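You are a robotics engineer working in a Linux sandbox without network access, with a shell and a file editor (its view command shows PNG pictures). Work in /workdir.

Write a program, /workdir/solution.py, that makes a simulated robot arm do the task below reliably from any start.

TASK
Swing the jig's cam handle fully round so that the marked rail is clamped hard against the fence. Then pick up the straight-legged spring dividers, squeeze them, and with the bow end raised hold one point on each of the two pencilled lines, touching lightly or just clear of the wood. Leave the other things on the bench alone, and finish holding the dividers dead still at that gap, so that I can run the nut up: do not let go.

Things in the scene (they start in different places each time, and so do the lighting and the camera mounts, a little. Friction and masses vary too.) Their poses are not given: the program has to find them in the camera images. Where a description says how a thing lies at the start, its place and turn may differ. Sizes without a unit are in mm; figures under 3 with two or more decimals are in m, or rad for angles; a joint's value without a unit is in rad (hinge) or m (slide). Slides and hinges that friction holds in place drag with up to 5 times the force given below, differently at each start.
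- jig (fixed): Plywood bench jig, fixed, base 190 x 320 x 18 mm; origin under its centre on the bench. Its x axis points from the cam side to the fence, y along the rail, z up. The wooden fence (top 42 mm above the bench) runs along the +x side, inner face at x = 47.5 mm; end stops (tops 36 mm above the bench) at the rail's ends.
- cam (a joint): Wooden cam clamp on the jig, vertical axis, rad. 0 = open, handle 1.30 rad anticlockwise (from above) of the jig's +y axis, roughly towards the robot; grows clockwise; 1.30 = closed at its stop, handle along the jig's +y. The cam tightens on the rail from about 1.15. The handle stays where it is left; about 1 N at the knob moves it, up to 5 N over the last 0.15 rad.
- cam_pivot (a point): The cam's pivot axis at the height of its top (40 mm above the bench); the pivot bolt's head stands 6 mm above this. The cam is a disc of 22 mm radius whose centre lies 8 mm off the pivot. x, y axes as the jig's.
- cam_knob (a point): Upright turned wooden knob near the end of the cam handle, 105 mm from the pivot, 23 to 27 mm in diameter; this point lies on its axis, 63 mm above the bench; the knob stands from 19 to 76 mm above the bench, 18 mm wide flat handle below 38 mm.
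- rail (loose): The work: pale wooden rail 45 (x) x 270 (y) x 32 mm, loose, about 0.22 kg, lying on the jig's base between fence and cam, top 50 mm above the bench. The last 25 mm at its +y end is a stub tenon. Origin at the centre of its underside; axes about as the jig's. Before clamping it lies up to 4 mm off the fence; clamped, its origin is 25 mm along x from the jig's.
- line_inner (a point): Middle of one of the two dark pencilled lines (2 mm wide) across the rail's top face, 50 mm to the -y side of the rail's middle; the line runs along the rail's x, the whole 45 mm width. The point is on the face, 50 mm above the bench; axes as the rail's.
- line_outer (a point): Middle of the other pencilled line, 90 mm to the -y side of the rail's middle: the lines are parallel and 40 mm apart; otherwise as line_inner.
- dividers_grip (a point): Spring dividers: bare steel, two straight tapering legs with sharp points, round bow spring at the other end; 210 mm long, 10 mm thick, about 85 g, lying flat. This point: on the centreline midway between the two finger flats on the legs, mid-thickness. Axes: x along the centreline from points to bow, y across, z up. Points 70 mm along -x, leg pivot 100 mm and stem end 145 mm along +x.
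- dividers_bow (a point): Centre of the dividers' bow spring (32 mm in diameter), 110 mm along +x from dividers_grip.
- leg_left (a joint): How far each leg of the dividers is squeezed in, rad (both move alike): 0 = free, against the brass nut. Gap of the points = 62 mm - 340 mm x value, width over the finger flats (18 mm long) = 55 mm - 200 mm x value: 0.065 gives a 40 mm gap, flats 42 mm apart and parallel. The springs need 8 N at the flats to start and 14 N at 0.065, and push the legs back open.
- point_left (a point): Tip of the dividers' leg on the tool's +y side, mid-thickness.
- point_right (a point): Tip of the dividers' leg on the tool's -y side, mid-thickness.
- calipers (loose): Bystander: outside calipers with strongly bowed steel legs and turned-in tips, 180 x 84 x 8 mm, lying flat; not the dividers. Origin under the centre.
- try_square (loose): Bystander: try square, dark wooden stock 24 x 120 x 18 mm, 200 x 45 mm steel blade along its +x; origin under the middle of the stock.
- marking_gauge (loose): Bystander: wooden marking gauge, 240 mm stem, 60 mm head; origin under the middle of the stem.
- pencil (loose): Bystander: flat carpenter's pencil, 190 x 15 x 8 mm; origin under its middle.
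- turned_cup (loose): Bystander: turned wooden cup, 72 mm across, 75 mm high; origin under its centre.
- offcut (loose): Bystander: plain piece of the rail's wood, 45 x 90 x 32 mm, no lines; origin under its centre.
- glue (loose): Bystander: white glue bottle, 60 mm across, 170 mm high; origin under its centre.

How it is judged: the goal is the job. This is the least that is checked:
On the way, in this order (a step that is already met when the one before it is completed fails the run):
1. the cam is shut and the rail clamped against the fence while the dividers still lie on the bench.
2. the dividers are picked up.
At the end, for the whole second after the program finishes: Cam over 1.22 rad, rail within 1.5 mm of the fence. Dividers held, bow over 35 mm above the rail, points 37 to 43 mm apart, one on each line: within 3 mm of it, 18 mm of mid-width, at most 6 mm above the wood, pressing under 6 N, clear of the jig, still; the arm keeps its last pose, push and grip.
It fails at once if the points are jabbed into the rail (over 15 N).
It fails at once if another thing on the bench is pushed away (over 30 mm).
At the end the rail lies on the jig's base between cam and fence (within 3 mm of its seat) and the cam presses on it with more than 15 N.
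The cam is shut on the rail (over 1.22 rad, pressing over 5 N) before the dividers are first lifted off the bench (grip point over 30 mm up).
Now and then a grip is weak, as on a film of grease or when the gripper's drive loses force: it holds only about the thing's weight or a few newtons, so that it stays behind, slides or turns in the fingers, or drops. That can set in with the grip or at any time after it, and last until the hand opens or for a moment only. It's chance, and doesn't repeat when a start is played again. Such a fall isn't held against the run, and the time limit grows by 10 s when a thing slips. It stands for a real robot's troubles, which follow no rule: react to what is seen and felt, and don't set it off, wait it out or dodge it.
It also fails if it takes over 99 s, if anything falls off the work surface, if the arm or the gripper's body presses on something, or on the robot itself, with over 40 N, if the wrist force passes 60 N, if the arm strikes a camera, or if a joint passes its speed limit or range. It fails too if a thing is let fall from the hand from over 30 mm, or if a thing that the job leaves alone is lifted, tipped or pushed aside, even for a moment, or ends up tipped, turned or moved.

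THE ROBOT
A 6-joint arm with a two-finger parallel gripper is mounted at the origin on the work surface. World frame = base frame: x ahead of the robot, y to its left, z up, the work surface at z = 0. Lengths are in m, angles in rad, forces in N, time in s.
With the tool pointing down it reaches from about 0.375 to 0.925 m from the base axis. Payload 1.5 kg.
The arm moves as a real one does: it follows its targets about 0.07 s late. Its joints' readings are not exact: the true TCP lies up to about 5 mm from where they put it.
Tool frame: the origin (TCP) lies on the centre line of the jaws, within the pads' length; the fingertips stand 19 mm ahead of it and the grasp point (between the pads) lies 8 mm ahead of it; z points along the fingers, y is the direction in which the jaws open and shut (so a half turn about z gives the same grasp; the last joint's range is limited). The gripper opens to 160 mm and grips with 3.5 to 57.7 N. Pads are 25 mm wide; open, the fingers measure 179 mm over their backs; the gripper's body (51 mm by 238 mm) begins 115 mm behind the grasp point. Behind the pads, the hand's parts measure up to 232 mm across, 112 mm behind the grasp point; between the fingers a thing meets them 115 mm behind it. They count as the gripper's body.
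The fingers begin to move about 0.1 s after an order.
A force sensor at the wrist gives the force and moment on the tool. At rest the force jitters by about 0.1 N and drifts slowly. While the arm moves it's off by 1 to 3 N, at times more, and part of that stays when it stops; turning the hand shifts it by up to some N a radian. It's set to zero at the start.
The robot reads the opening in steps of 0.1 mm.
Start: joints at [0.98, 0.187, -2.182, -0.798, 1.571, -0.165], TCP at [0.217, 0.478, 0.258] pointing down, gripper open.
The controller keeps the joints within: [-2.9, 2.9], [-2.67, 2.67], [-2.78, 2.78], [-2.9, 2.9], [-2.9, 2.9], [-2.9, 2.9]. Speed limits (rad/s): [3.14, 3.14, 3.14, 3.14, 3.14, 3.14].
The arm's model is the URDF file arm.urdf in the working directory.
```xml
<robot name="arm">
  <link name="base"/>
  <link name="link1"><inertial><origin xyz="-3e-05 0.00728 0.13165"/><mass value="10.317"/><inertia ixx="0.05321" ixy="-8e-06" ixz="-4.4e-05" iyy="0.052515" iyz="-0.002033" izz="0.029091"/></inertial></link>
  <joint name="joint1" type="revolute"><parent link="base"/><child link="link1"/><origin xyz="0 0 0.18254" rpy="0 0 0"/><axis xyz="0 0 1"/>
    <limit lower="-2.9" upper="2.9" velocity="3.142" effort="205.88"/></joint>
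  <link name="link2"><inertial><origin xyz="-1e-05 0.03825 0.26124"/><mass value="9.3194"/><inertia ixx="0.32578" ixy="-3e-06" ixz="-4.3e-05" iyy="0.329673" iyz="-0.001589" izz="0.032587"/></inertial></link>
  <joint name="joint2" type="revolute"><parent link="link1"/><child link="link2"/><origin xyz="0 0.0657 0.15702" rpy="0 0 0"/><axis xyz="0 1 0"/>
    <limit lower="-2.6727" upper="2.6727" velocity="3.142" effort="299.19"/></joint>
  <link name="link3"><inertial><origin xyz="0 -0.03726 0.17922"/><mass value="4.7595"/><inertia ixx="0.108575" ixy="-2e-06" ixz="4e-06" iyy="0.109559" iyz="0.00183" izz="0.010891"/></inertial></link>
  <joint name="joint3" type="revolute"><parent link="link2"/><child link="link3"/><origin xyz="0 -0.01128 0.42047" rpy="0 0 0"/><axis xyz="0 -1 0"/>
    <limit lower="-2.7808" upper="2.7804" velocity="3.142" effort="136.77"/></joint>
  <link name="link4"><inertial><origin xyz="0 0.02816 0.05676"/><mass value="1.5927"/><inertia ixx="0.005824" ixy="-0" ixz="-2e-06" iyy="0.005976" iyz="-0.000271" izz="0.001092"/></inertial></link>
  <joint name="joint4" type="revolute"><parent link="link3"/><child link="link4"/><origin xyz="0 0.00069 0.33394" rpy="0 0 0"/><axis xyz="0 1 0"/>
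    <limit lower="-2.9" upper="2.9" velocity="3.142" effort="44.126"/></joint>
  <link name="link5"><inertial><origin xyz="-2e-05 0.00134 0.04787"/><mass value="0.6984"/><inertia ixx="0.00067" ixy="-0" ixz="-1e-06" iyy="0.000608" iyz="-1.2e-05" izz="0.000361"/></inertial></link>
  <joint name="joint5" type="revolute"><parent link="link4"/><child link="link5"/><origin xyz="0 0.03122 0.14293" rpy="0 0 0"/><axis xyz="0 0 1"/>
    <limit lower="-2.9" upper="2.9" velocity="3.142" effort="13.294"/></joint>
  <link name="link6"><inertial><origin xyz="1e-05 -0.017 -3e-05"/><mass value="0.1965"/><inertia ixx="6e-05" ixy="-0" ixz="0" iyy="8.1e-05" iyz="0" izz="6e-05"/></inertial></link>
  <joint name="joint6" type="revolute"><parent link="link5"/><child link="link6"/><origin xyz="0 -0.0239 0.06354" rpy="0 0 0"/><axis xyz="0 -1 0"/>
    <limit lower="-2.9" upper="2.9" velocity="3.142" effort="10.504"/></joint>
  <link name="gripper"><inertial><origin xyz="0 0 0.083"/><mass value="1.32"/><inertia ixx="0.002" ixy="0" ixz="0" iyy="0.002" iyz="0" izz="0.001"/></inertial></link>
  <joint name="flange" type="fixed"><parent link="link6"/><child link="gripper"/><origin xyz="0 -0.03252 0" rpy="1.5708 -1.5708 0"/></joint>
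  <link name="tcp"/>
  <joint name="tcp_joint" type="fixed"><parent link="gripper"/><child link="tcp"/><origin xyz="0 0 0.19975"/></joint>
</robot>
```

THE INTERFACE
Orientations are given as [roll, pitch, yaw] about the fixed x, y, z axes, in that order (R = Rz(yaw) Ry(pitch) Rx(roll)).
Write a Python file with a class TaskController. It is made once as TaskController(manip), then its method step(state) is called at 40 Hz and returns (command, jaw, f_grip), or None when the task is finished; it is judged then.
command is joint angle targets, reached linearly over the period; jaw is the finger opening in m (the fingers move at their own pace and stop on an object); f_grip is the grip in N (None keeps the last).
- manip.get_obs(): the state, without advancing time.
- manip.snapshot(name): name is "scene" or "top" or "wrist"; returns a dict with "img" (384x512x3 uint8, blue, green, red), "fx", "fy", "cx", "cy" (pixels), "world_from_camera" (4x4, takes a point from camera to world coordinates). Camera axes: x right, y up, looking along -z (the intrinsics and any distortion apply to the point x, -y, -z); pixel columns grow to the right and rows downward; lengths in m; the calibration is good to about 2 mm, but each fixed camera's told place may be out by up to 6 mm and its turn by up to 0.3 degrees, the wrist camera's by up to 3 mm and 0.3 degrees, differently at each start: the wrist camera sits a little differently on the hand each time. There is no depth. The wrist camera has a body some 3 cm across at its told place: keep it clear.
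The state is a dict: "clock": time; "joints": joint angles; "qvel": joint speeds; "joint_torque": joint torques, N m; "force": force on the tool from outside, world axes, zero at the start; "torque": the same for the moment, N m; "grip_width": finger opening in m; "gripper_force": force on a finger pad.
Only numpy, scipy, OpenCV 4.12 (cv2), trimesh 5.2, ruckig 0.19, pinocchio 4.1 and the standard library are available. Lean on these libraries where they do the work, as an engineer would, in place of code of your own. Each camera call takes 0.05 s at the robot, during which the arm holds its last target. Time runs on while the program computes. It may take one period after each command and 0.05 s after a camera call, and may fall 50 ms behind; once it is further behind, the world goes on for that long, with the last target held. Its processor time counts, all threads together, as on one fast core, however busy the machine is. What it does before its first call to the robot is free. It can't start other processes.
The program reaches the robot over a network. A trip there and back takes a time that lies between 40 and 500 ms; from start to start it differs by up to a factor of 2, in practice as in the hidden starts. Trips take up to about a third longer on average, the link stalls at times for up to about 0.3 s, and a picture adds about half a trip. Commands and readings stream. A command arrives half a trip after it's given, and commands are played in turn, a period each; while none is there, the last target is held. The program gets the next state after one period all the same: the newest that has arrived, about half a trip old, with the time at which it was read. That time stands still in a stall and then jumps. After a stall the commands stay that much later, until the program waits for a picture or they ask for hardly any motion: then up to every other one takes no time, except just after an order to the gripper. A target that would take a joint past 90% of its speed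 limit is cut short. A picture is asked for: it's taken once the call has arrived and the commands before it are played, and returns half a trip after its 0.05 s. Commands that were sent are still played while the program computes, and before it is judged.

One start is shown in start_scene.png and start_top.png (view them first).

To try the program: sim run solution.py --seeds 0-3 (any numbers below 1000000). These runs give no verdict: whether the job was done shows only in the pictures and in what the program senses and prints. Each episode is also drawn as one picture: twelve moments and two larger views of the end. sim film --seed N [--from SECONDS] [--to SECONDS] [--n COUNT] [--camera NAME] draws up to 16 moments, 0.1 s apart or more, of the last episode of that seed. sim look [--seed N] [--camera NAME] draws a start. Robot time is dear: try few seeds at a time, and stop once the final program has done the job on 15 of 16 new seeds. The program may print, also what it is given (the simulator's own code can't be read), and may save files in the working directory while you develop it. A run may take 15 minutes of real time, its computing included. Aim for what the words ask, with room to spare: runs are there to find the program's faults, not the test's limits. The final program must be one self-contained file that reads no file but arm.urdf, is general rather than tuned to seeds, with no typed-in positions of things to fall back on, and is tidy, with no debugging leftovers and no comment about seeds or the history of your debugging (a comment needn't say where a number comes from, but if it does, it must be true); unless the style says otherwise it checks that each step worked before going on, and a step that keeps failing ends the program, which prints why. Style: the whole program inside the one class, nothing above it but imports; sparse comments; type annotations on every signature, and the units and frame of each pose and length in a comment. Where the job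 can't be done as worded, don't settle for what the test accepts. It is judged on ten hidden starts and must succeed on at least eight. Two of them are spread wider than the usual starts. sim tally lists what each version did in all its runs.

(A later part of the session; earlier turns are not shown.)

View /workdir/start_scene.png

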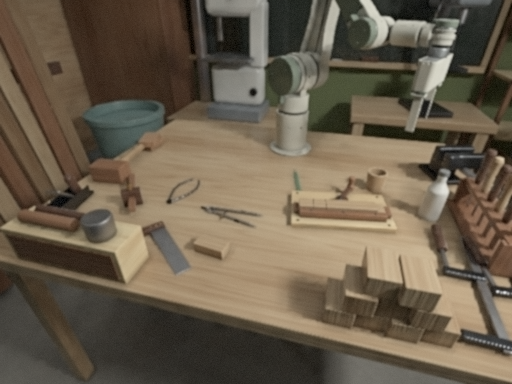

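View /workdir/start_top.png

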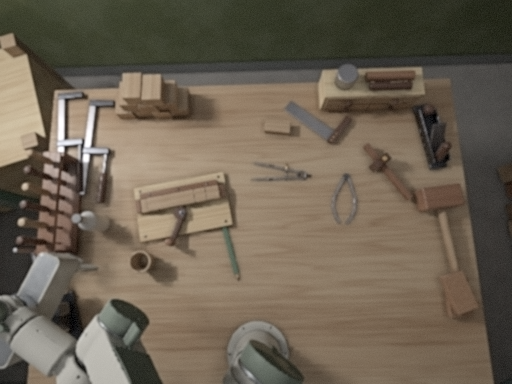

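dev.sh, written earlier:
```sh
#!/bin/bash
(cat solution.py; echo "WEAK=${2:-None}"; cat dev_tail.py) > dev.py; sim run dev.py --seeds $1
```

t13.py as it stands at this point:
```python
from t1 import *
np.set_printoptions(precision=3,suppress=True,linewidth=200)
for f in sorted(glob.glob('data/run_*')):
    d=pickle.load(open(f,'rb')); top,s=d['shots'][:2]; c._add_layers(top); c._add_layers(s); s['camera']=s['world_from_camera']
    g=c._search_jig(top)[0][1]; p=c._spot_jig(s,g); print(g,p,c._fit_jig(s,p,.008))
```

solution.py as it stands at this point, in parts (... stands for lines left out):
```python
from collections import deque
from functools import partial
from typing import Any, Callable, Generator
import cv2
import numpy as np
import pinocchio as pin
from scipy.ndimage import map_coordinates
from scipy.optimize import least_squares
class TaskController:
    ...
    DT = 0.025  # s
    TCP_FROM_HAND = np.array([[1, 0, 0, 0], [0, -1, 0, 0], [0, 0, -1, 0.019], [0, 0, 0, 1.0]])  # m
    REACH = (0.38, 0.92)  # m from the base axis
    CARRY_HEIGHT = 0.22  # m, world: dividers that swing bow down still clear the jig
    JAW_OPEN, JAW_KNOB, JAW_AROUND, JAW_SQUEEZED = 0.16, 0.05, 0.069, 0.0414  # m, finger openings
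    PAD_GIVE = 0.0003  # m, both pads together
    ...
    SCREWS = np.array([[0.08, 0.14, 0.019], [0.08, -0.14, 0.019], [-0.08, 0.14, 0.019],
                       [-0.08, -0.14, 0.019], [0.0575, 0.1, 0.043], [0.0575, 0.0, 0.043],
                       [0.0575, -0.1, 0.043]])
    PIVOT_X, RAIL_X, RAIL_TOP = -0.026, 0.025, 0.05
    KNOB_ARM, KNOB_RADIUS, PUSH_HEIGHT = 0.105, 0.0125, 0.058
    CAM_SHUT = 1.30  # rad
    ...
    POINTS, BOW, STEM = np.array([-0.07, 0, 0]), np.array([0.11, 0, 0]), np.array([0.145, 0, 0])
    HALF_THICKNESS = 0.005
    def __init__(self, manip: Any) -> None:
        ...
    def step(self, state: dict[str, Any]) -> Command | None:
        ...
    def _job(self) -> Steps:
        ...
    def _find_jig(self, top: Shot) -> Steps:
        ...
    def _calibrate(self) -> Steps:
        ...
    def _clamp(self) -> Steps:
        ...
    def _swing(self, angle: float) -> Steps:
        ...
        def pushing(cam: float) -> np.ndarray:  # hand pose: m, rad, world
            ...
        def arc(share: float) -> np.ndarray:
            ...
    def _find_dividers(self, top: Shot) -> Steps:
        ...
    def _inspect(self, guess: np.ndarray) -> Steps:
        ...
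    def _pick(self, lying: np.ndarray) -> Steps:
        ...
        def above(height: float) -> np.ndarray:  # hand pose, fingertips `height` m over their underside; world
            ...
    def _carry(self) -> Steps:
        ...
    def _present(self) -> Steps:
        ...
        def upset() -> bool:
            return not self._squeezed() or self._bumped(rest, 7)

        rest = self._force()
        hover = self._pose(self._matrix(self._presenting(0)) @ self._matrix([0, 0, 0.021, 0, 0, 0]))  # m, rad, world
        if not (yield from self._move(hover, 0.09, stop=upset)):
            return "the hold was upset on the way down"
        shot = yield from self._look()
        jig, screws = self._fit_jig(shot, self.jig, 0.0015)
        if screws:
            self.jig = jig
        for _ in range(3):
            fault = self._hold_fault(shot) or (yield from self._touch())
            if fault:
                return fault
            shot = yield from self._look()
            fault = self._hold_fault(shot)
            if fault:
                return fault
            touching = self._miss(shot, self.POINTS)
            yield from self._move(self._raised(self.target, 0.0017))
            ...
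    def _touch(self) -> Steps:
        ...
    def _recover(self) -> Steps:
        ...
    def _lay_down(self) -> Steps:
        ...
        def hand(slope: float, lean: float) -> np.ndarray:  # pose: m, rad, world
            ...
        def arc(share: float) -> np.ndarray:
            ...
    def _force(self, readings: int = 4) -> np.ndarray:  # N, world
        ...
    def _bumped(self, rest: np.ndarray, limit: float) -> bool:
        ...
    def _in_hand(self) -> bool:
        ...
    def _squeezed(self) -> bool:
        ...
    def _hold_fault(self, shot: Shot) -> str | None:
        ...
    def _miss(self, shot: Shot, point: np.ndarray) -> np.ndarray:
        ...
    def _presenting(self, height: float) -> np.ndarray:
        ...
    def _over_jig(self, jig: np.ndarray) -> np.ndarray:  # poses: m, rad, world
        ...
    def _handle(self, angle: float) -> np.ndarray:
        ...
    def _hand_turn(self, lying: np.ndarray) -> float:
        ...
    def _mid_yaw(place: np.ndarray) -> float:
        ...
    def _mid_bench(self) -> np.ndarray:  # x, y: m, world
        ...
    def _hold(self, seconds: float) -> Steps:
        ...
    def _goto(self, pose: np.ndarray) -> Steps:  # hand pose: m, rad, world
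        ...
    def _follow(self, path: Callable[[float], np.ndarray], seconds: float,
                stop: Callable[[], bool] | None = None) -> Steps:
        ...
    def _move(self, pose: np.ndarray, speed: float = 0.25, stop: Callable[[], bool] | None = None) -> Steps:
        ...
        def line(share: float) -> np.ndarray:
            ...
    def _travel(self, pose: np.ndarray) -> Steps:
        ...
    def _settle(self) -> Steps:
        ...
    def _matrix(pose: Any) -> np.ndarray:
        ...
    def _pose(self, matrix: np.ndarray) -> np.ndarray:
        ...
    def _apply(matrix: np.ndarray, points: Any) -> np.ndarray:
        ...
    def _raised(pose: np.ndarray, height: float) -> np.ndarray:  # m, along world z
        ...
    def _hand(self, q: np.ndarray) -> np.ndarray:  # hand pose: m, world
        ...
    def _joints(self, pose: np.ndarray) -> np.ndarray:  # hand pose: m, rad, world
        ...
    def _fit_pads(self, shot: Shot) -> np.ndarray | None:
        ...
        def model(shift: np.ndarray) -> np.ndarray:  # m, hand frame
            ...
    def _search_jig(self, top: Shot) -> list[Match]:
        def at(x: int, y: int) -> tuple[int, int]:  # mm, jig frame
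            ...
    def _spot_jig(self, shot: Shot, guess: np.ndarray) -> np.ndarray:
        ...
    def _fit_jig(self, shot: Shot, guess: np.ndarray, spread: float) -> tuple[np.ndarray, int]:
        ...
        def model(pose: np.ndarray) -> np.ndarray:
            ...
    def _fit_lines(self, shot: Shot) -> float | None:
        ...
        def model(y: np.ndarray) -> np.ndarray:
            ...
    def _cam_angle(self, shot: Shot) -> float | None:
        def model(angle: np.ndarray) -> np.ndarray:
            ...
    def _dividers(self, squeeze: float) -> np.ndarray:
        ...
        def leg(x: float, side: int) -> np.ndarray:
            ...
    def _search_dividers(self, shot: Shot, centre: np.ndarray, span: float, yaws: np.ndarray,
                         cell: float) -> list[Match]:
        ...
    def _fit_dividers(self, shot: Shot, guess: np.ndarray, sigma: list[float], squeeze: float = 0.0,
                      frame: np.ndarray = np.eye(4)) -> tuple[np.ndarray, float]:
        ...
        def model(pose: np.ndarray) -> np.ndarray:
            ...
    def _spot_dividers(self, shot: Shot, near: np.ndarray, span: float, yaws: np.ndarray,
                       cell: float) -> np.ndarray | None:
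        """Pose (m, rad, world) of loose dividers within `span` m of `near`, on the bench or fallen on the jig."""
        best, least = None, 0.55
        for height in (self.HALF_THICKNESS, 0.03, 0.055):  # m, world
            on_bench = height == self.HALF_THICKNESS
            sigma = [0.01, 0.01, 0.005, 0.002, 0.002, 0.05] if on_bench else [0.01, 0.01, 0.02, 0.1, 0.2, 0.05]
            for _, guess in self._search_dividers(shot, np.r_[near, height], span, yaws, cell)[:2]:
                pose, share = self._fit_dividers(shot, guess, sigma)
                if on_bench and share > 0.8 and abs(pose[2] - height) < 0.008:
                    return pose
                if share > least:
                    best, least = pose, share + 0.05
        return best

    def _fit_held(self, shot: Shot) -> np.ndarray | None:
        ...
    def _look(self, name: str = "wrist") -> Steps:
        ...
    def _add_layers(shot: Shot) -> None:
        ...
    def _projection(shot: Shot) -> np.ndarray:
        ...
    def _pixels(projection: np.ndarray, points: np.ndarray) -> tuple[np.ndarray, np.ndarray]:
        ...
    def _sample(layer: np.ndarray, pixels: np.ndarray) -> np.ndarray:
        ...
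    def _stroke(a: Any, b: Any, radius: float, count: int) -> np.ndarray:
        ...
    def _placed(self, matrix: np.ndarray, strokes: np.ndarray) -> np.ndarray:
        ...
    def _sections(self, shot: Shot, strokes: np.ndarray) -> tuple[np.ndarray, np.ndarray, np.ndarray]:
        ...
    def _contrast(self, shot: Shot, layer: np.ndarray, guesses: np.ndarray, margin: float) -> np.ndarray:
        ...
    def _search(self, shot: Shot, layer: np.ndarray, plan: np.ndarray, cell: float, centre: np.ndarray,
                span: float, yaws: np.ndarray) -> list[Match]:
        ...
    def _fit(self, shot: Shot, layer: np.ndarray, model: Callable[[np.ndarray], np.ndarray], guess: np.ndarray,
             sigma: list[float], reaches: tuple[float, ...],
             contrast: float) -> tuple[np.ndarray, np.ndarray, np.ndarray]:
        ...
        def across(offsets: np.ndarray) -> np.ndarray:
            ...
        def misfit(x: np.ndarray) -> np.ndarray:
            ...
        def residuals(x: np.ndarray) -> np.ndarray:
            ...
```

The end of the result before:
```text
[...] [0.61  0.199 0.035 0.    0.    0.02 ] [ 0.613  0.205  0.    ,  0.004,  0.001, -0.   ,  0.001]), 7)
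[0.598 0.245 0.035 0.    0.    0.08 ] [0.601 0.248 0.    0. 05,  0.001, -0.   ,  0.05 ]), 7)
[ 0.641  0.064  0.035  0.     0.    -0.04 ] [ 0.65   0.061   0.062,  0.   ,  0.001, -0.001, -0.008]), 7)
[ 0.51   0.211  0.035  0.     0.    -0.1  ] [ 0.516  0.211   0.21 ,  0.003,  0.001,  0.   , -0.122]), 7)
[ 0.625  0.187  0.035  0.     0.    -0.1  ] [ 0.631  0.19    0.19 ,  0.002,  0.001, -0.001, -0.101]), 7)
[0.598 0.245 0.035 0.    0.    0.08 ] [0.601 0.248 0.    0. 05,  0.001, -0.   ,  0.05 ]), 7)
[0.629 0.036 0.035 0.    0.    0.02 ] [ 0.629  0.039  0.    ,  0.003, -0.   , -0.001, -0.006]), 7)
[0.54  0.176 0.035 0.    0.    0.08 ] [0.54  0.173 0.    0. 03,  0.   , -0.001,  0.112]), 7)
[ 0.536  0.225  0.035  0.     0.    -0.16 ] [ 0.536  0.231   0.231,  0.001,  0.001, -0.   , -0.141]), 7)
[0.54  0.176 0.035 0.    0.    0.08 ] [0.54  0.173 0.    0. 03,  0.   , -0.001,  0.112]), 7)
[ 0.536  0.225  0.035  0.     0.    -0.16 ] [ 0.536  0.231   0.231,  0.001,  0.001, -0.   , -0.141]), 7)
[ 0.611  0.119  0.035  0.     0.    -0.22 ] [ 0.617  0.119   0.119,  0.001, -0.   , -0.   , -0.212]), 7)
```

```bash
cd /workdir; python - <<'E'
s=open('solution.py').read()
def rep(a,b):
    global s
    assert s.count(a)==1,(a,s.count(a)); s=s.replace(a,b)
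rep('''                if on_bench and share > 0.8 and abs(pose[2] - height) < 0.008:
                    return pose
''','''                if on_bench and abs(pose[2] - height) > 0.009:
                    continue
                if on_bench and share > 0.8:
                    return pose
''')
open('solution.py','w').write(s)
E
./dev.sh 20-25 | grep -v -E "search|cal |jig \[.* 7$|drawn"
```

```text
seed 20: ran (43.77 s, 0.38 s of it while the program computed)
  peaks (forces smoothed over 0.04 s; joint_speed as a share of its limit): {'wrist_N': 19.76, 'joint_speed': 0.58}
  printed:
    5.0 cam 0.331
    13.7 stopped 1.3204214472557498
    15.9 cam 1.294
    19.9 spot [ 498.77 -284.47    8.75    0.02   -0.82 1449.04]
    28.6 held [  -1.4     0.33    5.12    0.2   -15.66 3148.32] miss [-159.24 -516.24  -19.28] w 41.7 
    28.6 pick zmin 1.0 fmax 16.9
    30.5 held [  -1.44    0.33    5.03    0.47  -19.48 3147.5 ] miss [-160.01 -515.44  171.19] w 41.7 
    33.1 held [  -1.87    0.57    4.59    0.52   -3.63 3149.36] miss [  3.97   0.65 172.34] w 41.7 
    35.2 jig [613.63 233.75   1.85   0.86  -0.84  18.79] 3
    35.2 held [  -1.38    0.58    5.31    0.4    -6.88 3148.76] miss [ 9.92  1.41 20.  ] w 41.7 
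    40.9 held [  -1.31    0.56    5.39    0.06   38.   3146.15] miss [ 1.27 -0.29  3.66] w 41.7 
    42.2 held [  -1.27    0.56    5.38    0.41   26.2  3145.83] miss [ 1.08 -0.38  4.77] w 41.7 
    Done: the rail is clamped and the dividers are held on the lines.
    data/run_1799217444233255385.pkl w 41.7 f 13.7
seed 21: ran (44.68 s, 0.44 s of it while the program computed)
  peaks (forces smoothed over 0.04 s; joint_speed as a share of its limit): {'wrist_N': 16.94, 'joint_speed': 0.59}
  printed:
    4.9 cam 0.035
    14.6 stopped 1.3135605596439266
    16.8 cam 1.303
    21.1 spot [ 491.37 -281.28    8.37    0.14   -0.43  603.61]
    29.6 held [  -1.15    0.14    5.09    0.54  -11.06 3147.71] miss [ -85.94 -519.96  -19.38] w 41.7 
    29.6 pick zmin 1.0 fmax 15.9
    31.4 held [  -1.18    0.15    4.69    0.36  -13.32 3148.02] miss [ -86.62 -519.47  171.06] w 41.7 
    34.3 held [  -1.19    0.54    4.88    0.28   -8.82 3147.44] miss [  4.65   0.6  172.32] w 41.7 
    36.3 jig [ 601.41  245.96    1.87    0.87   -1.27 -183.05] 3
    36.3 held [  -1.25    0.55    4.95    0.51  -11.14 3145.44] miss [ 9.11  0.47 19.09] w 41.7 
    41.9 held [  -1.4     0.54    5.13    0.4    27.57 3144.88] miss [1.08 0.06 3.74] w 41.7 
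    43.2 held [  -1.5     0.55    4.98    0.46   16.85 3144.43] miss [ 0.48 -0.14  4.51] w 41.7 
    Done: the rail is clamped and the dividers are held on the lines.
    data/run_1799217444424288990.pkl w 41.7 f 13.7
seed 22: ran (43.42 s, 0.43 s of it while the program computed)
  peaks (forces smoothed over 0.04 s; joint_speed as a share of its limit): {'wrist_N': 17.77, 'joint_speed': 0.6}
  printed:
    5.3 cam 0.044
    14.6 stopped 1.3110437996244322
    16.9 cam 1.293
    20.4 spot [ 490.82 -105.47    8.68    0.      0.98 3910.61]
    29.1 held [  -1.54    0.53    5.16    0.41   -9.11 3141.59] miss [ -68.5  -157.74  -19.62] w 41.7 
    29.1 pick zmin 0.5 fmax 17.2
    31.0 held [  -1.42    0.58    4.76    0.36  -11.33 3140.67] miss [ -69.38 -157.06  170.98] w 41.7 
    32.9 held [  -1.54    0.69    5.01    0.33   -2.31 3136.85] miss [  4.57   0.38 172.5 ] w 41.7 
    34.9 jig [534.6  174.     2.05   0.82  -1.21 203.77] 3
    34.9 held [  -1.75    0.6     5.13    0.37    0.91 3135.95] miss [10.24  0.33 19.36] w 41.7 
    40.5 held [  -2.01    0.64    4.99    0.2    33.55 3137.86] miss [0.6  0.09 3.04] w 41.7 
    41.9 held [  -1.97    0.61    4.95    0.28   23.53 3137.88] miss [0.3  0.2  3.99] w 41.7 
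    Done: the rail is clamped and the dividers are held on the lines.
    data/run_1799217441436549533.pkl w 41.7 f 13.7
seed 23: ran (44.07 s, 0.37 s of it while the program computed)
  peaks (forces smoothed over 0.04 s; joint_speed as a share of its limit): {'wrist_N': 22.6, 'joint_speed': 0.59}
  printed:
    4.9 cam 0.191
    14.3 stopped 1.3182447693617838
    16.6 cam 1.302
    20.4 spot [ 453.49 -291.04    5.86    0.05   -0.16 1493.08]
    29.1 held [  -1.4     0.29    5.41    0.49  -10.15 3147.35] miss [-183.56 -475.12  -18.91] w 41.7 
    29.1 pick zmin 0.8 fmax 17.8
    30.9 held [  -1.43    0.27    4.84    0.43  -19.53 3146.74] miss [-184.2  -474.14  170.8 ] w 41.7 
    33.4 held [  -1.82    0.47    4.61    0.49   -5.04 3148.09] miss [  3.91   0.49 172.51] w 41.7 
    35.3 jig [554.49 196.08   1.82   0.6   -0.78  95.74] 3
    35.3 held [  -1.43    0.5     5.06    0.35   -4.57 3146.45] miss [ 9.54  0.52 19.2 ] w 41.7 
    41.3 held [  -1.58    0.46    5.07    0.2    31.7  3144.14] miss [ 0.85 -0.16  3.33] w 41.7 
    42.6 held [  -1.26    0.47    5.36    0.25   18.75 3144.01] miss [ 0.92 -0.22  4.32] w 41.7 
    Done: the rail is clamped and the dividers are held on the lines.
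    data/run_1799217444445686499.pkl w 41.7 f 13.7
seed 24: ran (44.58 s, 0.38 s of it while the program computed)
  peaks (forces smoothed over 0.04 s; joint_speed as a share of its limit): {'wrist_N': 17.11, 'joint_speed': 0.6}
  printed:
    4.7 cam 0.138
    14.0 stopped 1.3120523342426318
    16.1 cam 1.308
    20.8 spot [ 497.57 -189.44    8.82    0.11    0.17  193.06]
    29.3 held [  -1.1     0.16    5.05    0.56  -16.67 3145.81] miss [-122.57 -340.41  -19.84] w 41.7 
    29.3 pick zmin 0.7 fmax 15.8
    31.1 held [  -1.07    0.13    4.57    0.64  -21.91 3147.38] miss [-123.41 -339.69  170.65] w 41.7 
    34.4 held [  -1.11    0.6     5.02    0.58  -12.15 3151.25] miss [  4.76   1.21 172.24] w 41.7 
    36.3 jig [ 578.75  189.29    2.12    0.65   -1.   -130.7 ] 3
    36.3 held [  -1.21    0.59    5.12    0.69  -13.35 3149.51] miss [ 9.33  1.49 18.97] w 41.7 
    41.9 held [  -1.19    0.56    5.45    0.54   18.74 3148.1 ] miss [ 1.21 -0.04  3.39] w 41.7 
    43.1 held [  -1.24    0.55    5.27    0.64    6.54 3147.67] miss [ 0.44 -0.24  3.99] w 41.7 
    Done: the rail is clamped and the dividers are held on the lines.
    data/run_1799217506382056392.pkl w 41.7 f 13.7
seed 25: ran (45.63 s, 0.38 s of it while the program computed)
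  peaks (forces smoothed over 0.04 s; joint_speed as a share of its limit): {'wrist_N': 20.86, 'joint_speed': 0.61}
  printed:
    5.2 cam 0.296
    13.9 stopped 1.312539630085034
    16.2 cam 1.288
    20.8 spot [ 556.92 -334.81    9.55   -0.05    0.37 4782.9 ]
    29.7 held [  -1.18    0.34    4.54    0.67  -13.88 3142.71] miss [ -46.19 -463.1   -18.97] w 41.7 
    29.7 pick zmin 1.2 fmax 20.2
    31.6 held [  -1.24    0.29    4.27    0.67  -18.33 3142.64] miss [ -46.72 -462.88  170.94] w 41.7 
    34.8 held [  -1.17    0.4     4.91    0.59   -7.33 3144.59] miss [  4.93   0.46 172.74] w 41.7 
    36.9 jig [591.69 263.83   2.33   0.51  -0.84 -36.96] 2
    36.9 held [  -1.34    0.43    4.79    0.56   -3.46 3144.15] miss [ 9.06  1.72 18.28] w 41.7 
    42.7 held [  -1.5     0.41    4.63    0.62   17.   3144.7 ] miss [0.48 0.14 2.3 ] w 41.7 
    44.1 held [  -1.67    0.42    4.47    0.81    3.97 3144.5 ] miss [-0.53 -0.08  2.81] w 41.7 
    Done: the rail is clamped and the dividers are held on the lines.
    data/run_1799217512552197692.pkl w 41.7 f 13.7
6 run
```

```bash
cd /workdir; sed -i 's/self._raised(self.target, 0.0017)/self._raised(self.target, 0.0014)/' solution.py; python - <<'E'
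import pickle,cv2,numpy as np,glob
out=[cv2.resize(pickle.load(open(f,'rb'))['shots'][-1]['img'][10:160,170:340],None,fx=3.5,fy=3.5,interpolation=cv2.INTER_CUBIC) for f in sorted(glob.glob('data/run_*'))[-6:]]
cv2.imwrite('m.png',np.vstack([np.hstack(out[:3]),np.hstack(out[3:])]))
E
./dev.sh 8 "(6.2,1.2,.0552,40)" | sed -n '1,2p;11,$p'; ./dev.sh 21 "(0.1,99)" | sed -n '1,2p;11,$p'
```

View /workdir/m.png

```text
seed 8: ran (68.63 s, 0.47 s of it while the program computed)
  peaks (forces smoothed over 0.04 s; joint_speed as a share of its limit): {'wrist_N': 23.16, 'joint_speed': 0.67}
    16.3 cam 1.313
    16.3 search [0.77, 0.53, 0.37] [ 0.49 -0.31  0.01  0.    0.    5.16]
    19.9 spot [ 480.55 -278.43    8.54    0.25    0.87 5146.34]
    28.3 held [ 1.29  0.04  4.1   0.68 31.38  1.11] miss [-200.97 -183.85  -18.02] w 41.7 
    28.3 pick zmin 1.0 fmax 15.5
    30.1 held [ 1.39  0.02  4.8   0.83 30.41  1.81] miss [-201.9  -183.64  173.64] w 41.7 
    32.3 held [ 1.6   0.39  3.99  0.61 30.55 -0.16] miss [ -7.32   0.86 172.7 ] w 41.7 
    34.1 jig [629.84  36.06   3.13  -0.17  -0.06  -5.72] 1
    34.1 held [ 1.6   0.39  3.99  0.61 30.55 -0.16] miss [-10.59   0.47  18.6 ] w 55.4 the grip gave way
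    Attempt 1: the grip gave way.
    34.4 lay down
    42.1 laid
    46.1 spot [ 482.38 -279.68    8.77   -0.13    0.95 5143.84]
    54.6 held [ 1.2   0.03  4.08 -0.63 30.56  1.43] miss [-199.99 -183.68  -18.81] w 41.7 
    54.6 pick zmin 1.0 fmax 15.5
    56.3 held [ 1.3   0.04  4.44  0.09 23.97  1.73] miss [-200.8  -183.46  172.07] w 41.7 
    58.5 held [ 1.51  0.39  4.03 -0.87 30.91 -0.19] miss [ -7.46   0.84 172.17] w 41.7 
    60.3 jig [628.46  37.11   1.48   0.35   0.12  -5.46] 2
    60.3 held [ 1.55  0.33  3.96  0.3  20.38  0.88] miss [-7.94 -1.84 20.19] w 41.7 
    65.9 held [ 1.64  0.4   4.28 -0.5  48.35 -0.95] miss [-0.81  0.14  3.24] w 41.7 
    67.2 held [ 1.64  0.41  4.2  -2.2  40.94 -1.35] miss [-1.16  0.32  3.46] w 41.7 
    Done: the rail is clamped and the dividers are held on the lines.
    data/run_1799217641265928487.pkl w 41.7 f 13.7
seed 8 drawn, picture: /workdir/pics/film_25_8.png
1 run
seed 21: ran (57.89 s, 0.4 s of it while the program computed)
  peaks (forces smoothed over 0.04 s; joint_speed as a share of its limit): {'wrist_N': 17.3, 'joint_speed': 0.59}
    16.8 cam 1.306
    16.8 search [0.77, 0.5, 0.46] [ 0.52 -0.25  0.01  0.    0.    0.6 ]
    21.0 spot [ 491.35 -281.28    8.33    0.14   -0.39  603.59]
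    29.6 held [  -0.      0.      6.39    0.      0.   3141.59] miss [ -87.12 -520.41  -17.2 ] w 55.8 the grip gave way
    29.6 pick zmin 1.1 fmax 15.2
    Attempt 1: the grip gave way.
    29.9 lay down
    31.1 laid
    34.3 spot [ 490.73 -282.02    8.89    0.08   -0.32  604.35]
    42.9 held [  -1.24    0.13    4.91    0.58  -14.19 3146.96] miss [ -86.24 -520.54  -19.68] w 41.7 
    42.9 pick zmin 1.0 fmax 16.4
    44.7 held [  -1.19    0.14    4.74    0.41  -13.92 3148.14] miss [ -86.94 -520.15  171.13] w 41.7 
    47.6 held [  -1.27    0.54    4.89    0.26   -6.75 3147.38] miss [  4.73   0.61 172.54] w 41.7 
    49.5 jig [ 601.39  245.94    1.8     0.87   -1.19 -183.06] 3
    49.5 held [  -1.34    0.54    4.85    0.48  -11.41 3145.81] miss [ 9.03  0.52 18.85] w 41.7 
    55.1 held [  -1.25    0.53    5.08    0.34   25.22 3144.52] miss [1.3  0.   3.43] w 41.7 
    56.4 held [  -1.15    0.54    5.21    0.35   13.54 3144.16] miss [ 0.85 -0.24  4.09] w 41.7 
    Done: the rail is clamped and the dividers are held on the lines.
    data/run_1799217731618225466.pkl w 41.7 f 13.7
seed 21 drawn, picture: /workdir/pics/film_26_21.png
1 run
```

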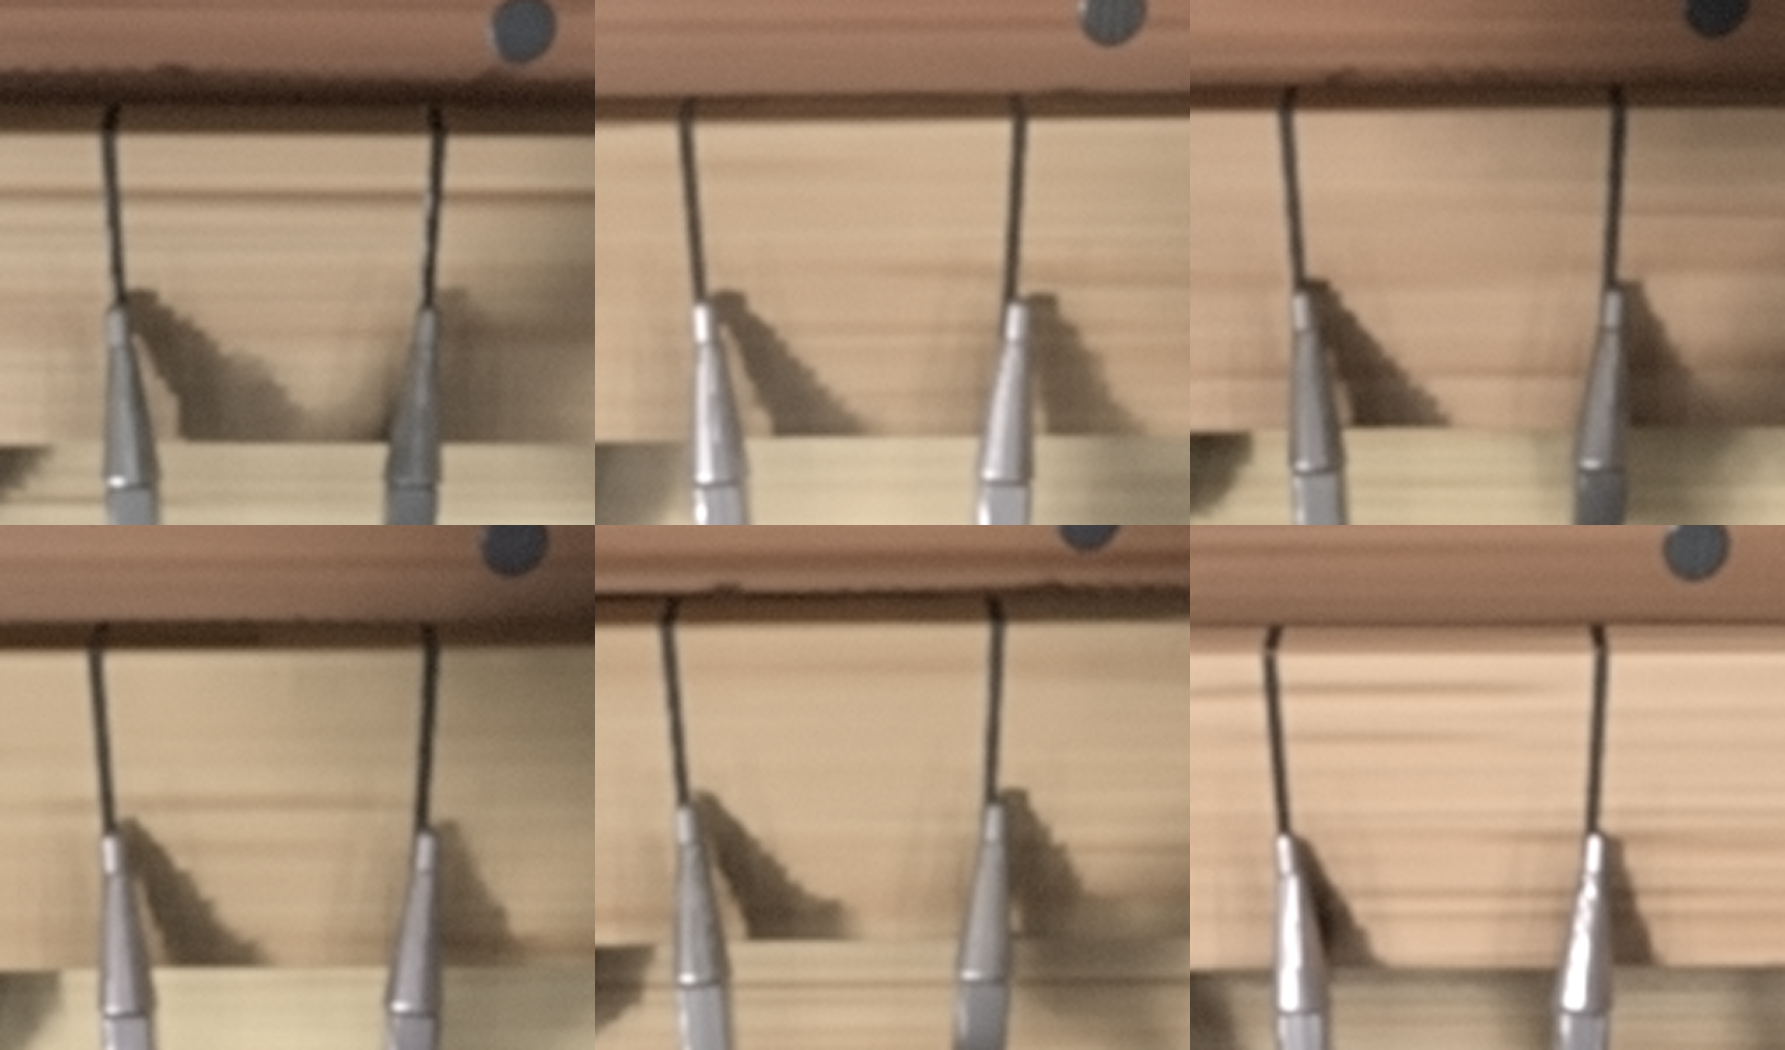

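```bash
cd /workdir; sed -n 1,425p solution.py; awk 'length>120{print FILENAME": "FNR": "length}' solution.py; python -m pyflakes solution.py 2>/dev/null
```

```text
from collections import deque
from functools import partial
from typing import Any, Callable, Generator

import cv2
import numpy as np
import pinocchio as pin
from scipy.ndimage import map_coordinates
from scipy.optimize import least_squares


class TaskController:
    """Shuts the cam clamp, then holds the squeezed dividers on the pencilled lines.

    Lengths are in m, angles in rad, forces in N. A pose is [x, y, z, roll, pitch, yaw] or its
    4x4 matrix. The hand frame has its origin midway between the fingertips, z up the fingers
    and x towards the wrist camera. The dividers' frame is that of their grip point.
    """

    Command = tuple[np.ndarray, float, float]
    Steps = Generator[Command, None, Any]
    Shot = dict[str, Any]
    Match = tuple[float, np.ndarray]  # score, pose (m, rad, world)

    DT = 0.025  # s
    TCP_FROM_HAND = np.array([[1, 0, 0, 0], [0, -1, 0, 0], [0, 0, -1, 0.019], [0, 0, 0, 1.0]])  # m
    REACH = (0.38, 0.92)  # m from the base axis
    CARRY_HEIGHT = 0.22  # m, world: dividers that swing bow down still clear the jig
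    JAW_OPEN, JAW_KNOB, JAW_AROUND, JAW_SQUEEZED = 0.16, 0.05, 0.069, 0.0414  # m, finger openings
    PAD_GIVE = 0.0003  # m, both pads together

    # m, jig frame
    SCREWS = np.array([[0.08, 0.14, 0.019], [0.08, -0.14, 0.019], [-0.08, 0.14, 0.019],
                       [-0.08, -0.14, 0.019], [0.0575, 0.1, 0.043], [0.0575, 0.0, 0.043],
                       [0.0575, -0.1, 0.043]])
    PIVOT_X, RAIL_X, RAIL_TOP = -0.026, 0.025, 0.05
    KNOB_ARM, KNOB_RADIUS, PUSH_HEIGHT = 0.105, 0.0125, 0.058
    CAM_SHUT = 1.30  # rad

    # m, dividers' frame
    POINTS, BOW, STEM = np.array([-0.07, 0, 0]), np.array([0.11, 0, 0]), np.array([0.145, 0, 0])
    HALF_THICKNESS = 0.005

    def __init__(self, manip: Any) -> None:
        cv2.setNumThreads(1)
        self.manip = manip
        self.arm = pin.buildModelFromUrdf("arm.urdf")
        self.arm_data = self.arm.createData()
        self.tcp = self.arm.getFrameId("tcp")
        self.state: dict[str, Any] = {}
        self.forces: deque[np.ndarray] = deque(maxlen=20)  # N, world
        self.q = np.zeros(6)  # rad, last joint target
        self.jaw, self.grip = self.JAW_OPEN, 30.0  # m, N
        self.target = np.zeros(6)  # last hand target: m, rad, world
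        self.parked = np.zeros(6)  # hand pose at the start: m, rad, world
        self.told_mount = np.eye(4)  # wrist camera pose as reported: m, hand frame
        self.mount = np.eye(4)  # wrist camera pose as measured: m, hand frame
        self.jig = np.zeros(6)  # jig pose: m, rad, world
        self.lines_y = 0.0  # midway between the lines: m, jig frame
        self.home = np.zeros(6)  # dividers' pose when last on the bench: m, rad, world
        self.turn = 0.0  # rad, the hand's yaw on the dividers
        self.grasped = np.zeros(3)  # grip point as the fingers closed: m, hand frame
        self.held = np.zeros(6)  # dividers' pose: m, rad, hand frame
        self.last_held_at = np.zeros(3)  # m, world
        self.plan = self._job()

    def step(self, state: dict[str, Any]) -> Command | None:
        self.state = state
        self.forces.append(np.asarray(state["force"]))
        if self._in_hand():
            self.last_held_at = self._hand(state["joints"])[:3, 3]
        try:
            return next(self.plan, None)
        except RuntimeError as fault:
            print(f"Stopped: {fault}.")
            return None

    # ---- the job ----

    def _job(self) -> Steps:
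        self.q = np.array(self.state["joints"])
        self.target = self.parked = self._pose(self._hand(self.q))
        camera = self.manip.snapshot("wrist")["world_from_camera"]
        self.told_mount = np.linalg.inv(self._hand(self.q)) @ camera
        self.mount = self.told_mount.copy()
        top = yield from self._look("top")
        yield from self._find_jig(top)
        yield from self._calibrate()
        yield from self._clamp()

        lying = self.home = yield from self._find_dividers(top)  # pose: m, rad, world
        for attempt in range(4):
            if attempt:
                lying = yield from self._recover()
            fault = (yield from self._pick(lying)) or (yield from self._carry()) or (yield from self._present())
            if not fault:
                print("Done: the rail is clamped and the dividers are held on the lines.")
                return
            print(f"Attempt {attempt + 1}: {fault}.")
        if self._in_hand():
            yield from self._lay_down()
        raise RuntimeError(f"four tries with the dividers failed, the last because {fault}")

    def _find_jig(self, top: Shot) -> Steps:
        for _, guess in self._search_jig(top)[:3]:
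            yield from self._move(self._over_jig(guess))
            shot = yield from self._look()
            self.jig, screws = self._fit_jig(shot, self._spot_jig(shot, guess), 0.008)
            if screws >= 5:
                return
        raise RuntimeError("the jig was not found")

    def _calibrate(self) -> Steps:
        """Find where the wrist camera really sits on the hand."""
        for along in (0.0, 0.06, 0.12):  # m, world x: another background for the pads each time
            yield from self._move(self._over_jig(self.jig) + [along, 0, 0, 0, 0, 0])
            shift = self._fit_pads((yield from self._look()))
            if shift is not None:
                self.mount[:3, 3] -= shift
                return
        raise RuntimeError("the wrist camera cannot make out the pads")

    def _clamp(self) -> Steps:
        stop = None
        for swings in range(4):
            yield from self._move(self._over_jig(self.jig))
            shot = yield from self._look()
            self.jig, _ = self._fit_jig(shot, self.jig, 0.004)
            angle, lines_y = self._cam_angle(shot), self._fit_lines(shot)
            if stop is None or stop < self.CAM_SHUT - 0.025:
                fault = "the cam handle was not found" if angle is None else "the cam did not reach its stop"
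            elif angle is not None and angle < self.CAM_SHUT - 0.09:
                fault = "the cam did not stay shut"
            elif lines_y is None:
                fault = "the pencilled lines were not found"
            else:
                self.lines_y = lines_y
                return
            if angle is not None and swings < 3:
                stop = yield from self._swing(angle)
        raise RuntimeError(fault)

    def _swing(self, angle: float) -> Steps:
        """Push the knob round with one pad; returns the cam angle at which it was felt to stop, if it was."""
        def pushing(cam: float) -> np.ndarray:  # hand pose: m, rad, world
            lead = self.JAW_KNOB / 2 - self.KNOB_RADIUS
            return self._pose(self._handle(cam) @ self._matrix([self.KNOB_ARM, -lead, self.PUSH_HEIGHT, 0, 0, np.pi]))

        def arc(share: float) -> np.ndarray:
            return pushing(start + share * (near - start))

        start, near = angle - 0.115, self.CAM_SHUT - 0.04
        self.jaw, self.grip = self.JAW_KNOB, 18.0  # the finger yields at twice the grip
        yield from self._move(self._raised(pushing(start), 0.035))
        yield from self._settle()
        rest, stop = self._force(), None
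        if ((yield from self._move(pushing(start), 0.035, stop=partial(self._bumped, rest, 10)))
                and (yield from self._follow(arc, 0.6 + 1.5 * abs(near - start), partial(self._bumped, rest, 38)))):
            yield from self._hold(0.7)
            back = -self._matrix(self.jig)[:3, 0]
            for cam in np.arange(near, self.CAM_SHUT + 0.13, 0.04 * self.DT):
                yield from self._goto(pushing(cam))
                rise = (self._force() - np.mean(list(self.forces)[:4], axis=0)) @ back
                if rise > 4.5 or self._bumped(rest, 38):
                    yield from self._hold(0.3)
                    hand = self._apply(np.linalg.inv(self._handle(self.CAM_SHUT)), self._hand(self.state["joints"])[:3, 3])
                    stop = self.CAM_SHUT - (hand[1] + self.state["grip_width"] / 2 - self.KNOB_RADIUS) / self.KNOB_ARM
                    break
            yield from self._move(pushing(self.CAM_SHUT - 0.06))
        yield from self._move(self._raised(self.target, 0.05))
        return stop

    def _find_dividers(self, top: Shot) -> Steps:
        centre = np.r_[self._mid_bench(), self.HALF_THICKNESS]
        for _, guess in self._search_dividers(top, centre, 0.5, np.arange(0, 2 * np.pi, 0.06), 0.003)[:3]:
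            lying = yield from self._inspect(guess)
            if lying is not None:
                return lying
        raise RuntimeError("the dividers were not found")

    def _inspect(self, guess: np.ndarray) -> Steps:
        """Look closely at a guessed dividers' pose; their pose (m, rad, world) or None."""
        level = guess * [1, 1, 1, 0, 0, 1]
        turn = self._hand_turn(level)
        view = self._pose(self._matrix(level) @ self._matrix([0.025 if turn else 0.05, 0, 0.1, 0, 0, turn]))
        self.jaw = self.JAW_OPEN
        yield from self._travel(view)
        shot = yield from self._look()
        return self._spot_dividers(shot, guess[:2], 0.04, guess[5] + np.arange(-0.2, 0.21, 0.025), 0.0015)

    def _pick(self, lying: np.ndarray) -> Steps:
        """Squeeze and lift the dividers at `lying` (m, rad, world); returns what went wrong, if anything."""
        def above(height: float) -> np.ndarray:  # hand pose, fingertips `height` m over their underside; world
            return self._pose(self._matrix(lying) @ self._matrix([0, 0, height - self.HALF_THICKNESS, 0, 0, self.turn]))

        self.turn = self._hand_turn(lying)
        self.jaw, self.grip = self.JAW_AROUND, 40.0
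        if abs(above(0)[5] - self.target[5]) > 0.5:
            yield from self._move(above(0.1))
        yield from self._move(above(0.025))
        shot = yield from self._look()
        lying, share = self._fit_dividers(shot, lying, [0.003, 0.003, 0.002, 0.002, 0.002, 0.03])
        if share < 0.5:
            return "the dividers were not between the fingers"
        yield from self._move(above(0.0065), 0.02, stop=partial(self._bumped, self._force(), 7))
        yield from self._settle()
        rest, on_bench = self._force(), lying[2] < 0.016
        for height in np.arange(0.0065, -0.005 if on_bench else 0.001, -0.003 * self.DT):
            yield from self._goto(above(height))
            if self._bumped(rest, 3):
                yield from self._hold(0.15)
                felt = self._hand(self.state["joints"])[2, 3]  # m, world
                yield from self._move(self._raised(self.target, felt + 0.001 - self.target[2]))
                break
        yield from self._settle()
        self.grasped = self._apply(np.linalg.inv(self._matrix(self.target)), lying[:3]) * [1, 0, 1]
        self.held = np.r_[self.grasped, 0, 0, self.turn]
        if self.grasped[2] < -0.002:
            return "something stopped the fingers above the dividers"
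        if on_bench:
            self.home = np.r_[lying[:2], self.target[2] + 0.004, 0, 0, lying[5]]

        self.jaw = self.JAW_SQUEEZED
        yield from self._hold(0.6)
        for _ in range(40):
            if self._squeezed():
                break
            yield from self._hold(self.DT)
        else:
            return "the legs did not squeeze in"
        yield from self._move(self._raised(self.target, 0.025), 0.05)
        return self._hold_fault((yield from self._look()))

    def _carry(self) -> Steps:
        over = np.r_[self._presenting(0)[:2], self.CARRY_HEIGHT, 0, 0, self.jig[5]]  # m, rad, world
        for pose in (np.r_[self.target[:2], self.CARRY_HEIGHT, 0, 0, self.target[5]], over):
            yield from self._move(pose, 0.22)
            fault = self._hold_fault((yield from self._look()))
            if fault:
                return fault
        return None

    def _present(self) -> Steps:
        """Set the points on the lines; returns what went wrong, if anything."""
        def upset() -> bool:
            return not self._squeezed() or self._bumped(rest, 7)

        rest = self._force()
        hover = self._pose(self._matrix(self._presenting(0)) @ self._matrix([0, 0, 0.021, 0, 0, 0]))  # m, rad, world
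        if not (yield from self._move(hover, 0.09, stop=upset)):
            return "the hold was upset on the way down"
        shot = yield from self._look()
        jig, screws = self._fit_jig(shot, self.jig, 0.0015)
        if screws:
            self.jig = jig
        for _ in range(3):
            fault = self._hold_fault(shot) or (yield from self._touch())
            if fault:
                return fault
            shot = yield from self._look()
            fault = self._hold_fault(shot)
            if fault:
                return fault
            touching = self._miss(shot, self.POINTS)
            yield from self._move(self._raised(self.target, 0.0014))
            yield from self._settle()
            shot = yield from self._look()
            fault = self._hold_fault(shot)
            if fault:
                return fault
            miss, bow = self._miss(shot, self.POINTS), self._miss(shot, self.BOW)
            if abs(miss[0]) < 0.008 and abs(miss[1]) < 0.001 and miss[2] - touching[2] < 0.0025 and bow[2] > 0.05:
                return None
        return "the points would not stay on the lines"

    def _touch(self) -> Steps:
        """Lower the points in small steps until the wood is felt; returns what went wrong, if anything."""
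        lifts = []  # N, upward force on the tool; the first two are taken in the air
        for height in (0.01, 0.007, *np.arange(0.004, -0.0075, -0.0015)):  # m, points over the rail as seen
            yield from self._move(self._presenting(height), 0.015)
            yield from self._settle()
            yield from self._hold(0.15)
            if not self._squeezed():
                return "the grip gave way"
            lifts.append(self._force(8)[2])
            rise = np.array(lifts) - np.mean(lifts[:2])
            if len(lifts) > 2 and (rise[-1] > 1.2 or rise[-2:].min() > 0.5):
                return None
        return "the points did not meet the wood"

    def _recover(self) -> Steps:
        """Put the dividers back if still held, and find their pose (m, rad, world) again."""
        near = self.target[:2]  # m, world
        if self.jaw == self.JAW_SQUEEZED:
            yield from self._hold(0.3)
            if self._in_hand():
                yield from self._lay_down()
                yield from self._settle()
            near = self.last_held_at[:2]
        self.jaw = self.JAW_AROUND
        yield from self._hold(0.4)
        yield from self._move(self._raised(self.target, 0.08), 0.12)
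        lying = None
        if np.linalg.norm(near - self.home[:2]) < 0.03:
            lying = yield from self._inspect(self.home)
        if lying is None:
            self.jaw = self.JAW_OPEN
            bearing = np.arctan2(near[1], near[0])
            radius = np.clip(np.linalg.norm(near), self.REACH[0] + 0.04, self.REACH[1] - 0.1)  # m
            yield from self._travel(np.r_[radius * np.cos(bearing), radius * np.sin(bearing), 0.28, 0, 0, bearing])
            guess = self._spot_dividers((yield from self._look()), near, 0.2, np.arange(0, 2 * np.pi, 0.06), 0.003)
            lying = None if guess is None else (yield from self._inspect(guess))
        if lying is None:
            yield from self._travel(self.parked)
            lying = yield from self._find_dividers((yield from self._look("top")))
        return lying

    def _lay_down(self) -> Steps:
        """Take the dividers home; if they hang, stand the stem on the bench and swing them down about it."""
        def hand(slope: float, lean: float) -> np.ndarray:  # pose: m, rad, world
            place = self.STEM + length * np.array([-np.cos(slope), 0, np.sin(slope)]) - [0, 0, 0.003]
            return self._pose(self._matrix(self.home) @ self._matrix(np.r_[place, 0, -lean, 0])
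                              @ self._matrix([0, 0, 0, 0, 0, self.turn]))

        def arc(share: float) -> np.ndarray:
            return hand((1 - share) * droop, (1 - share) * tilt)

        length, droop, tilt = self.STEM[0], 1.4, 0.0  # m from hand to stem end; its slope and the hand's, rad
        flat = hand(0, 0)
        if np.linalg.norm(self.target[:3] - flat[:3]) < 0.04:
            yield from self._move(flat, 0.02, stop=partial(self._bumped, self._force(), 15))
            return
        yield from self._move(np.r_[self.target[:2], self.CARRY_HEIGHT, self.target[3:]], 0.15)
        for again in (False, True):
            if not self._in_hand():
                return
            yield from self._move(np.r_[flat[:2], self.CARRY_HEIGHT, hand(0, tilt)[3:]], 0.2)
            yield from self._hold(0.3)
            shot = yield from self._look()
            held = self._fit_held(shot)
            if held is not None:
                self.held = held
                stem = self._matrix(self.home)[:3, :3].T @ shot["hand"][:3, :3] @ self._apply(self._matrix(held), self.STEM)
                length, droop = np.hypot(stem[0], stem[2]), np.clip(np.arctan2(-stem[2], stem[0]), 0, 1.5)
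            if again or droop < 1.0:
                break
            tilt = 0.5
        bumped = partial(self._bumped, self._force(), 25)
        yield from self._move(np.r_[arc(0)[:2], self.CARRY_HEIGHT, arc(0)[3:]])
        yield from self._move(self._raised(arc(0), 0.008), 0.1, stop=bumped)
        yield from self._move(arc(0), 0.02, stop=bumped)
        yield from self._follow(arc, 0.4 + 2 * droop, bumped)

    # ---- checks and targets ----

    def _force(self, readings: int = 4) -> np.ndarray:  # N, world
        return np.mean(list(self.forces)[-readings:], axis=0)

    def _bumped(self, rest: np.ndarray, limit: float) -> bool:
        return bool(np.linalg.norm(self._force() - rest) > limit)

    def _in_hand(self) -> bool:
        return self.jaw == self.JAW_SQUEEZED and self.state["gripper_force"] > 0.2

    def _squeezed(self) -> bool:
        return abs(self.state["grip_width"] + self.PAD_GIVE - 0.042) < 0.001 and self.state["gripper_force"] > 8

    def _hold_fault(self, shot: Shot) -> str | None:
        """Update the dividers' pose in the hand; returns what is wrong with the hold, if anything."""
        if not self._squeezed():
            return "the grip gave way" if self._in_hand() else "the dividers left the hand"
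        held = self._fit_held(shot)
        if held is None:
            return "the dividers were not seen in the hand"
        turned, self.held = abs(held[4] - self.held[4]), held
        if turned > 0.12 or abs(held[4]) > 0.25 or abs(held[0]) > 0.007 or held[2] < -0.003:
            return "the dividers slipped in the fingers"
        return None

    def _miss(self, shot: Shot, point: np.ndarray) -> np.ndarray:
        """Offset (m, jig axes) of a point of the held dividers from the spot midway between the lines."""
        dividers = np.linalg.inv(self._matrix(self.jig)) @ shot["hand"] @ self._matrix(self.held)
        return self._apply(dividers, point) - [self.RAIL_X, self.lines_y, self.RAIL_TOP]

    def _presenting(self, height: float) -> np.ndarray:
        """Hand pose (m, rad, world) that holds the points `height` m above the lines."""
        if self.turn:
            tilt = 0.45
        else:  # bow outwards: steep to clear things at the back of the bench, shallow where the wrist would fold
            tilt = np.interp(np.linalg.norm(self.jig[:2]), [0.52, 0.68], [0.38, 0.6])
        points = [self.RAIL_X, self.lines_y, self.RAIL_TOP + height, 0, -tilt, self.turn]
        dividers = self._matrix(self.jig) @ self._matrix(points) @ self._matrix(np.r_[-self.POINTS, 0, 0, 0])
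        return self._pose(dividers @ np.linalg.inv(self._matrix(self.held)))

    def _over_jig(self, jig: np.ndarray) -> np.ndarray:  # poses: m, rad, world
        return np.r_[self._apply(self._matrix(jig), [-0.03, 0, 0.22]), 0, 0, jig[5]]

    def _handle(self, angle: float) -> np.ndarray:
        """Frame (m, world) under the cam's pivot at bench level, x along the handle."""
        return self._matrix(self.jig) @ self._matrix([self.PIVOT_X, 0, 0, 0, 0, np.pi / 2 + self.CAM_SHUT - angle])

    def _hand_turn(self, lying: np.ndarray) -> float:
        """Yaw of the hand on the dividers: pi, camera over the points, unless the last joint's range forbids it."""
        return 0.0 if np.cos(lying[5] - self._mid_yaw(lying)) > np.cos(0.5) else np.pi

    @staticmethod
    def _mid_yaw(place: np.ndarray) -> float:
        """Hand yaw that puts the last joint near mid-range with the hand at `place` (m, world)."""
        return float(np.arctan2(place[1], place[0])) - 0.17

    def _mid_bench(self) -> np.ndarray:  # x, y: m, world
        return np.array([np.mean(self.REACH), 0.0])

    # ---- motion ----

    def _hold(self, seconds: float) -> Steps:
        for _ in range(round(seconds / self.DT)):
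            yield self.q, self.jaw, self.grip

    def _goto(self, pose: np.ndarray) -> Steps:  # hand pose: m, rad, world
        self.q, self.target = self._joints(pose), np.array(pose)
        yield self.q, self.jaw, self.grip

    def _follow(self, path: Callable[[float], np.ndarray], seconds: float,
                stop: Callable[[], bool] | None = None) -> Steps:
solution.py: 166: 123
solution.py: 343: 124
solution.py: 534: 121
solution.py: 558: 122
```

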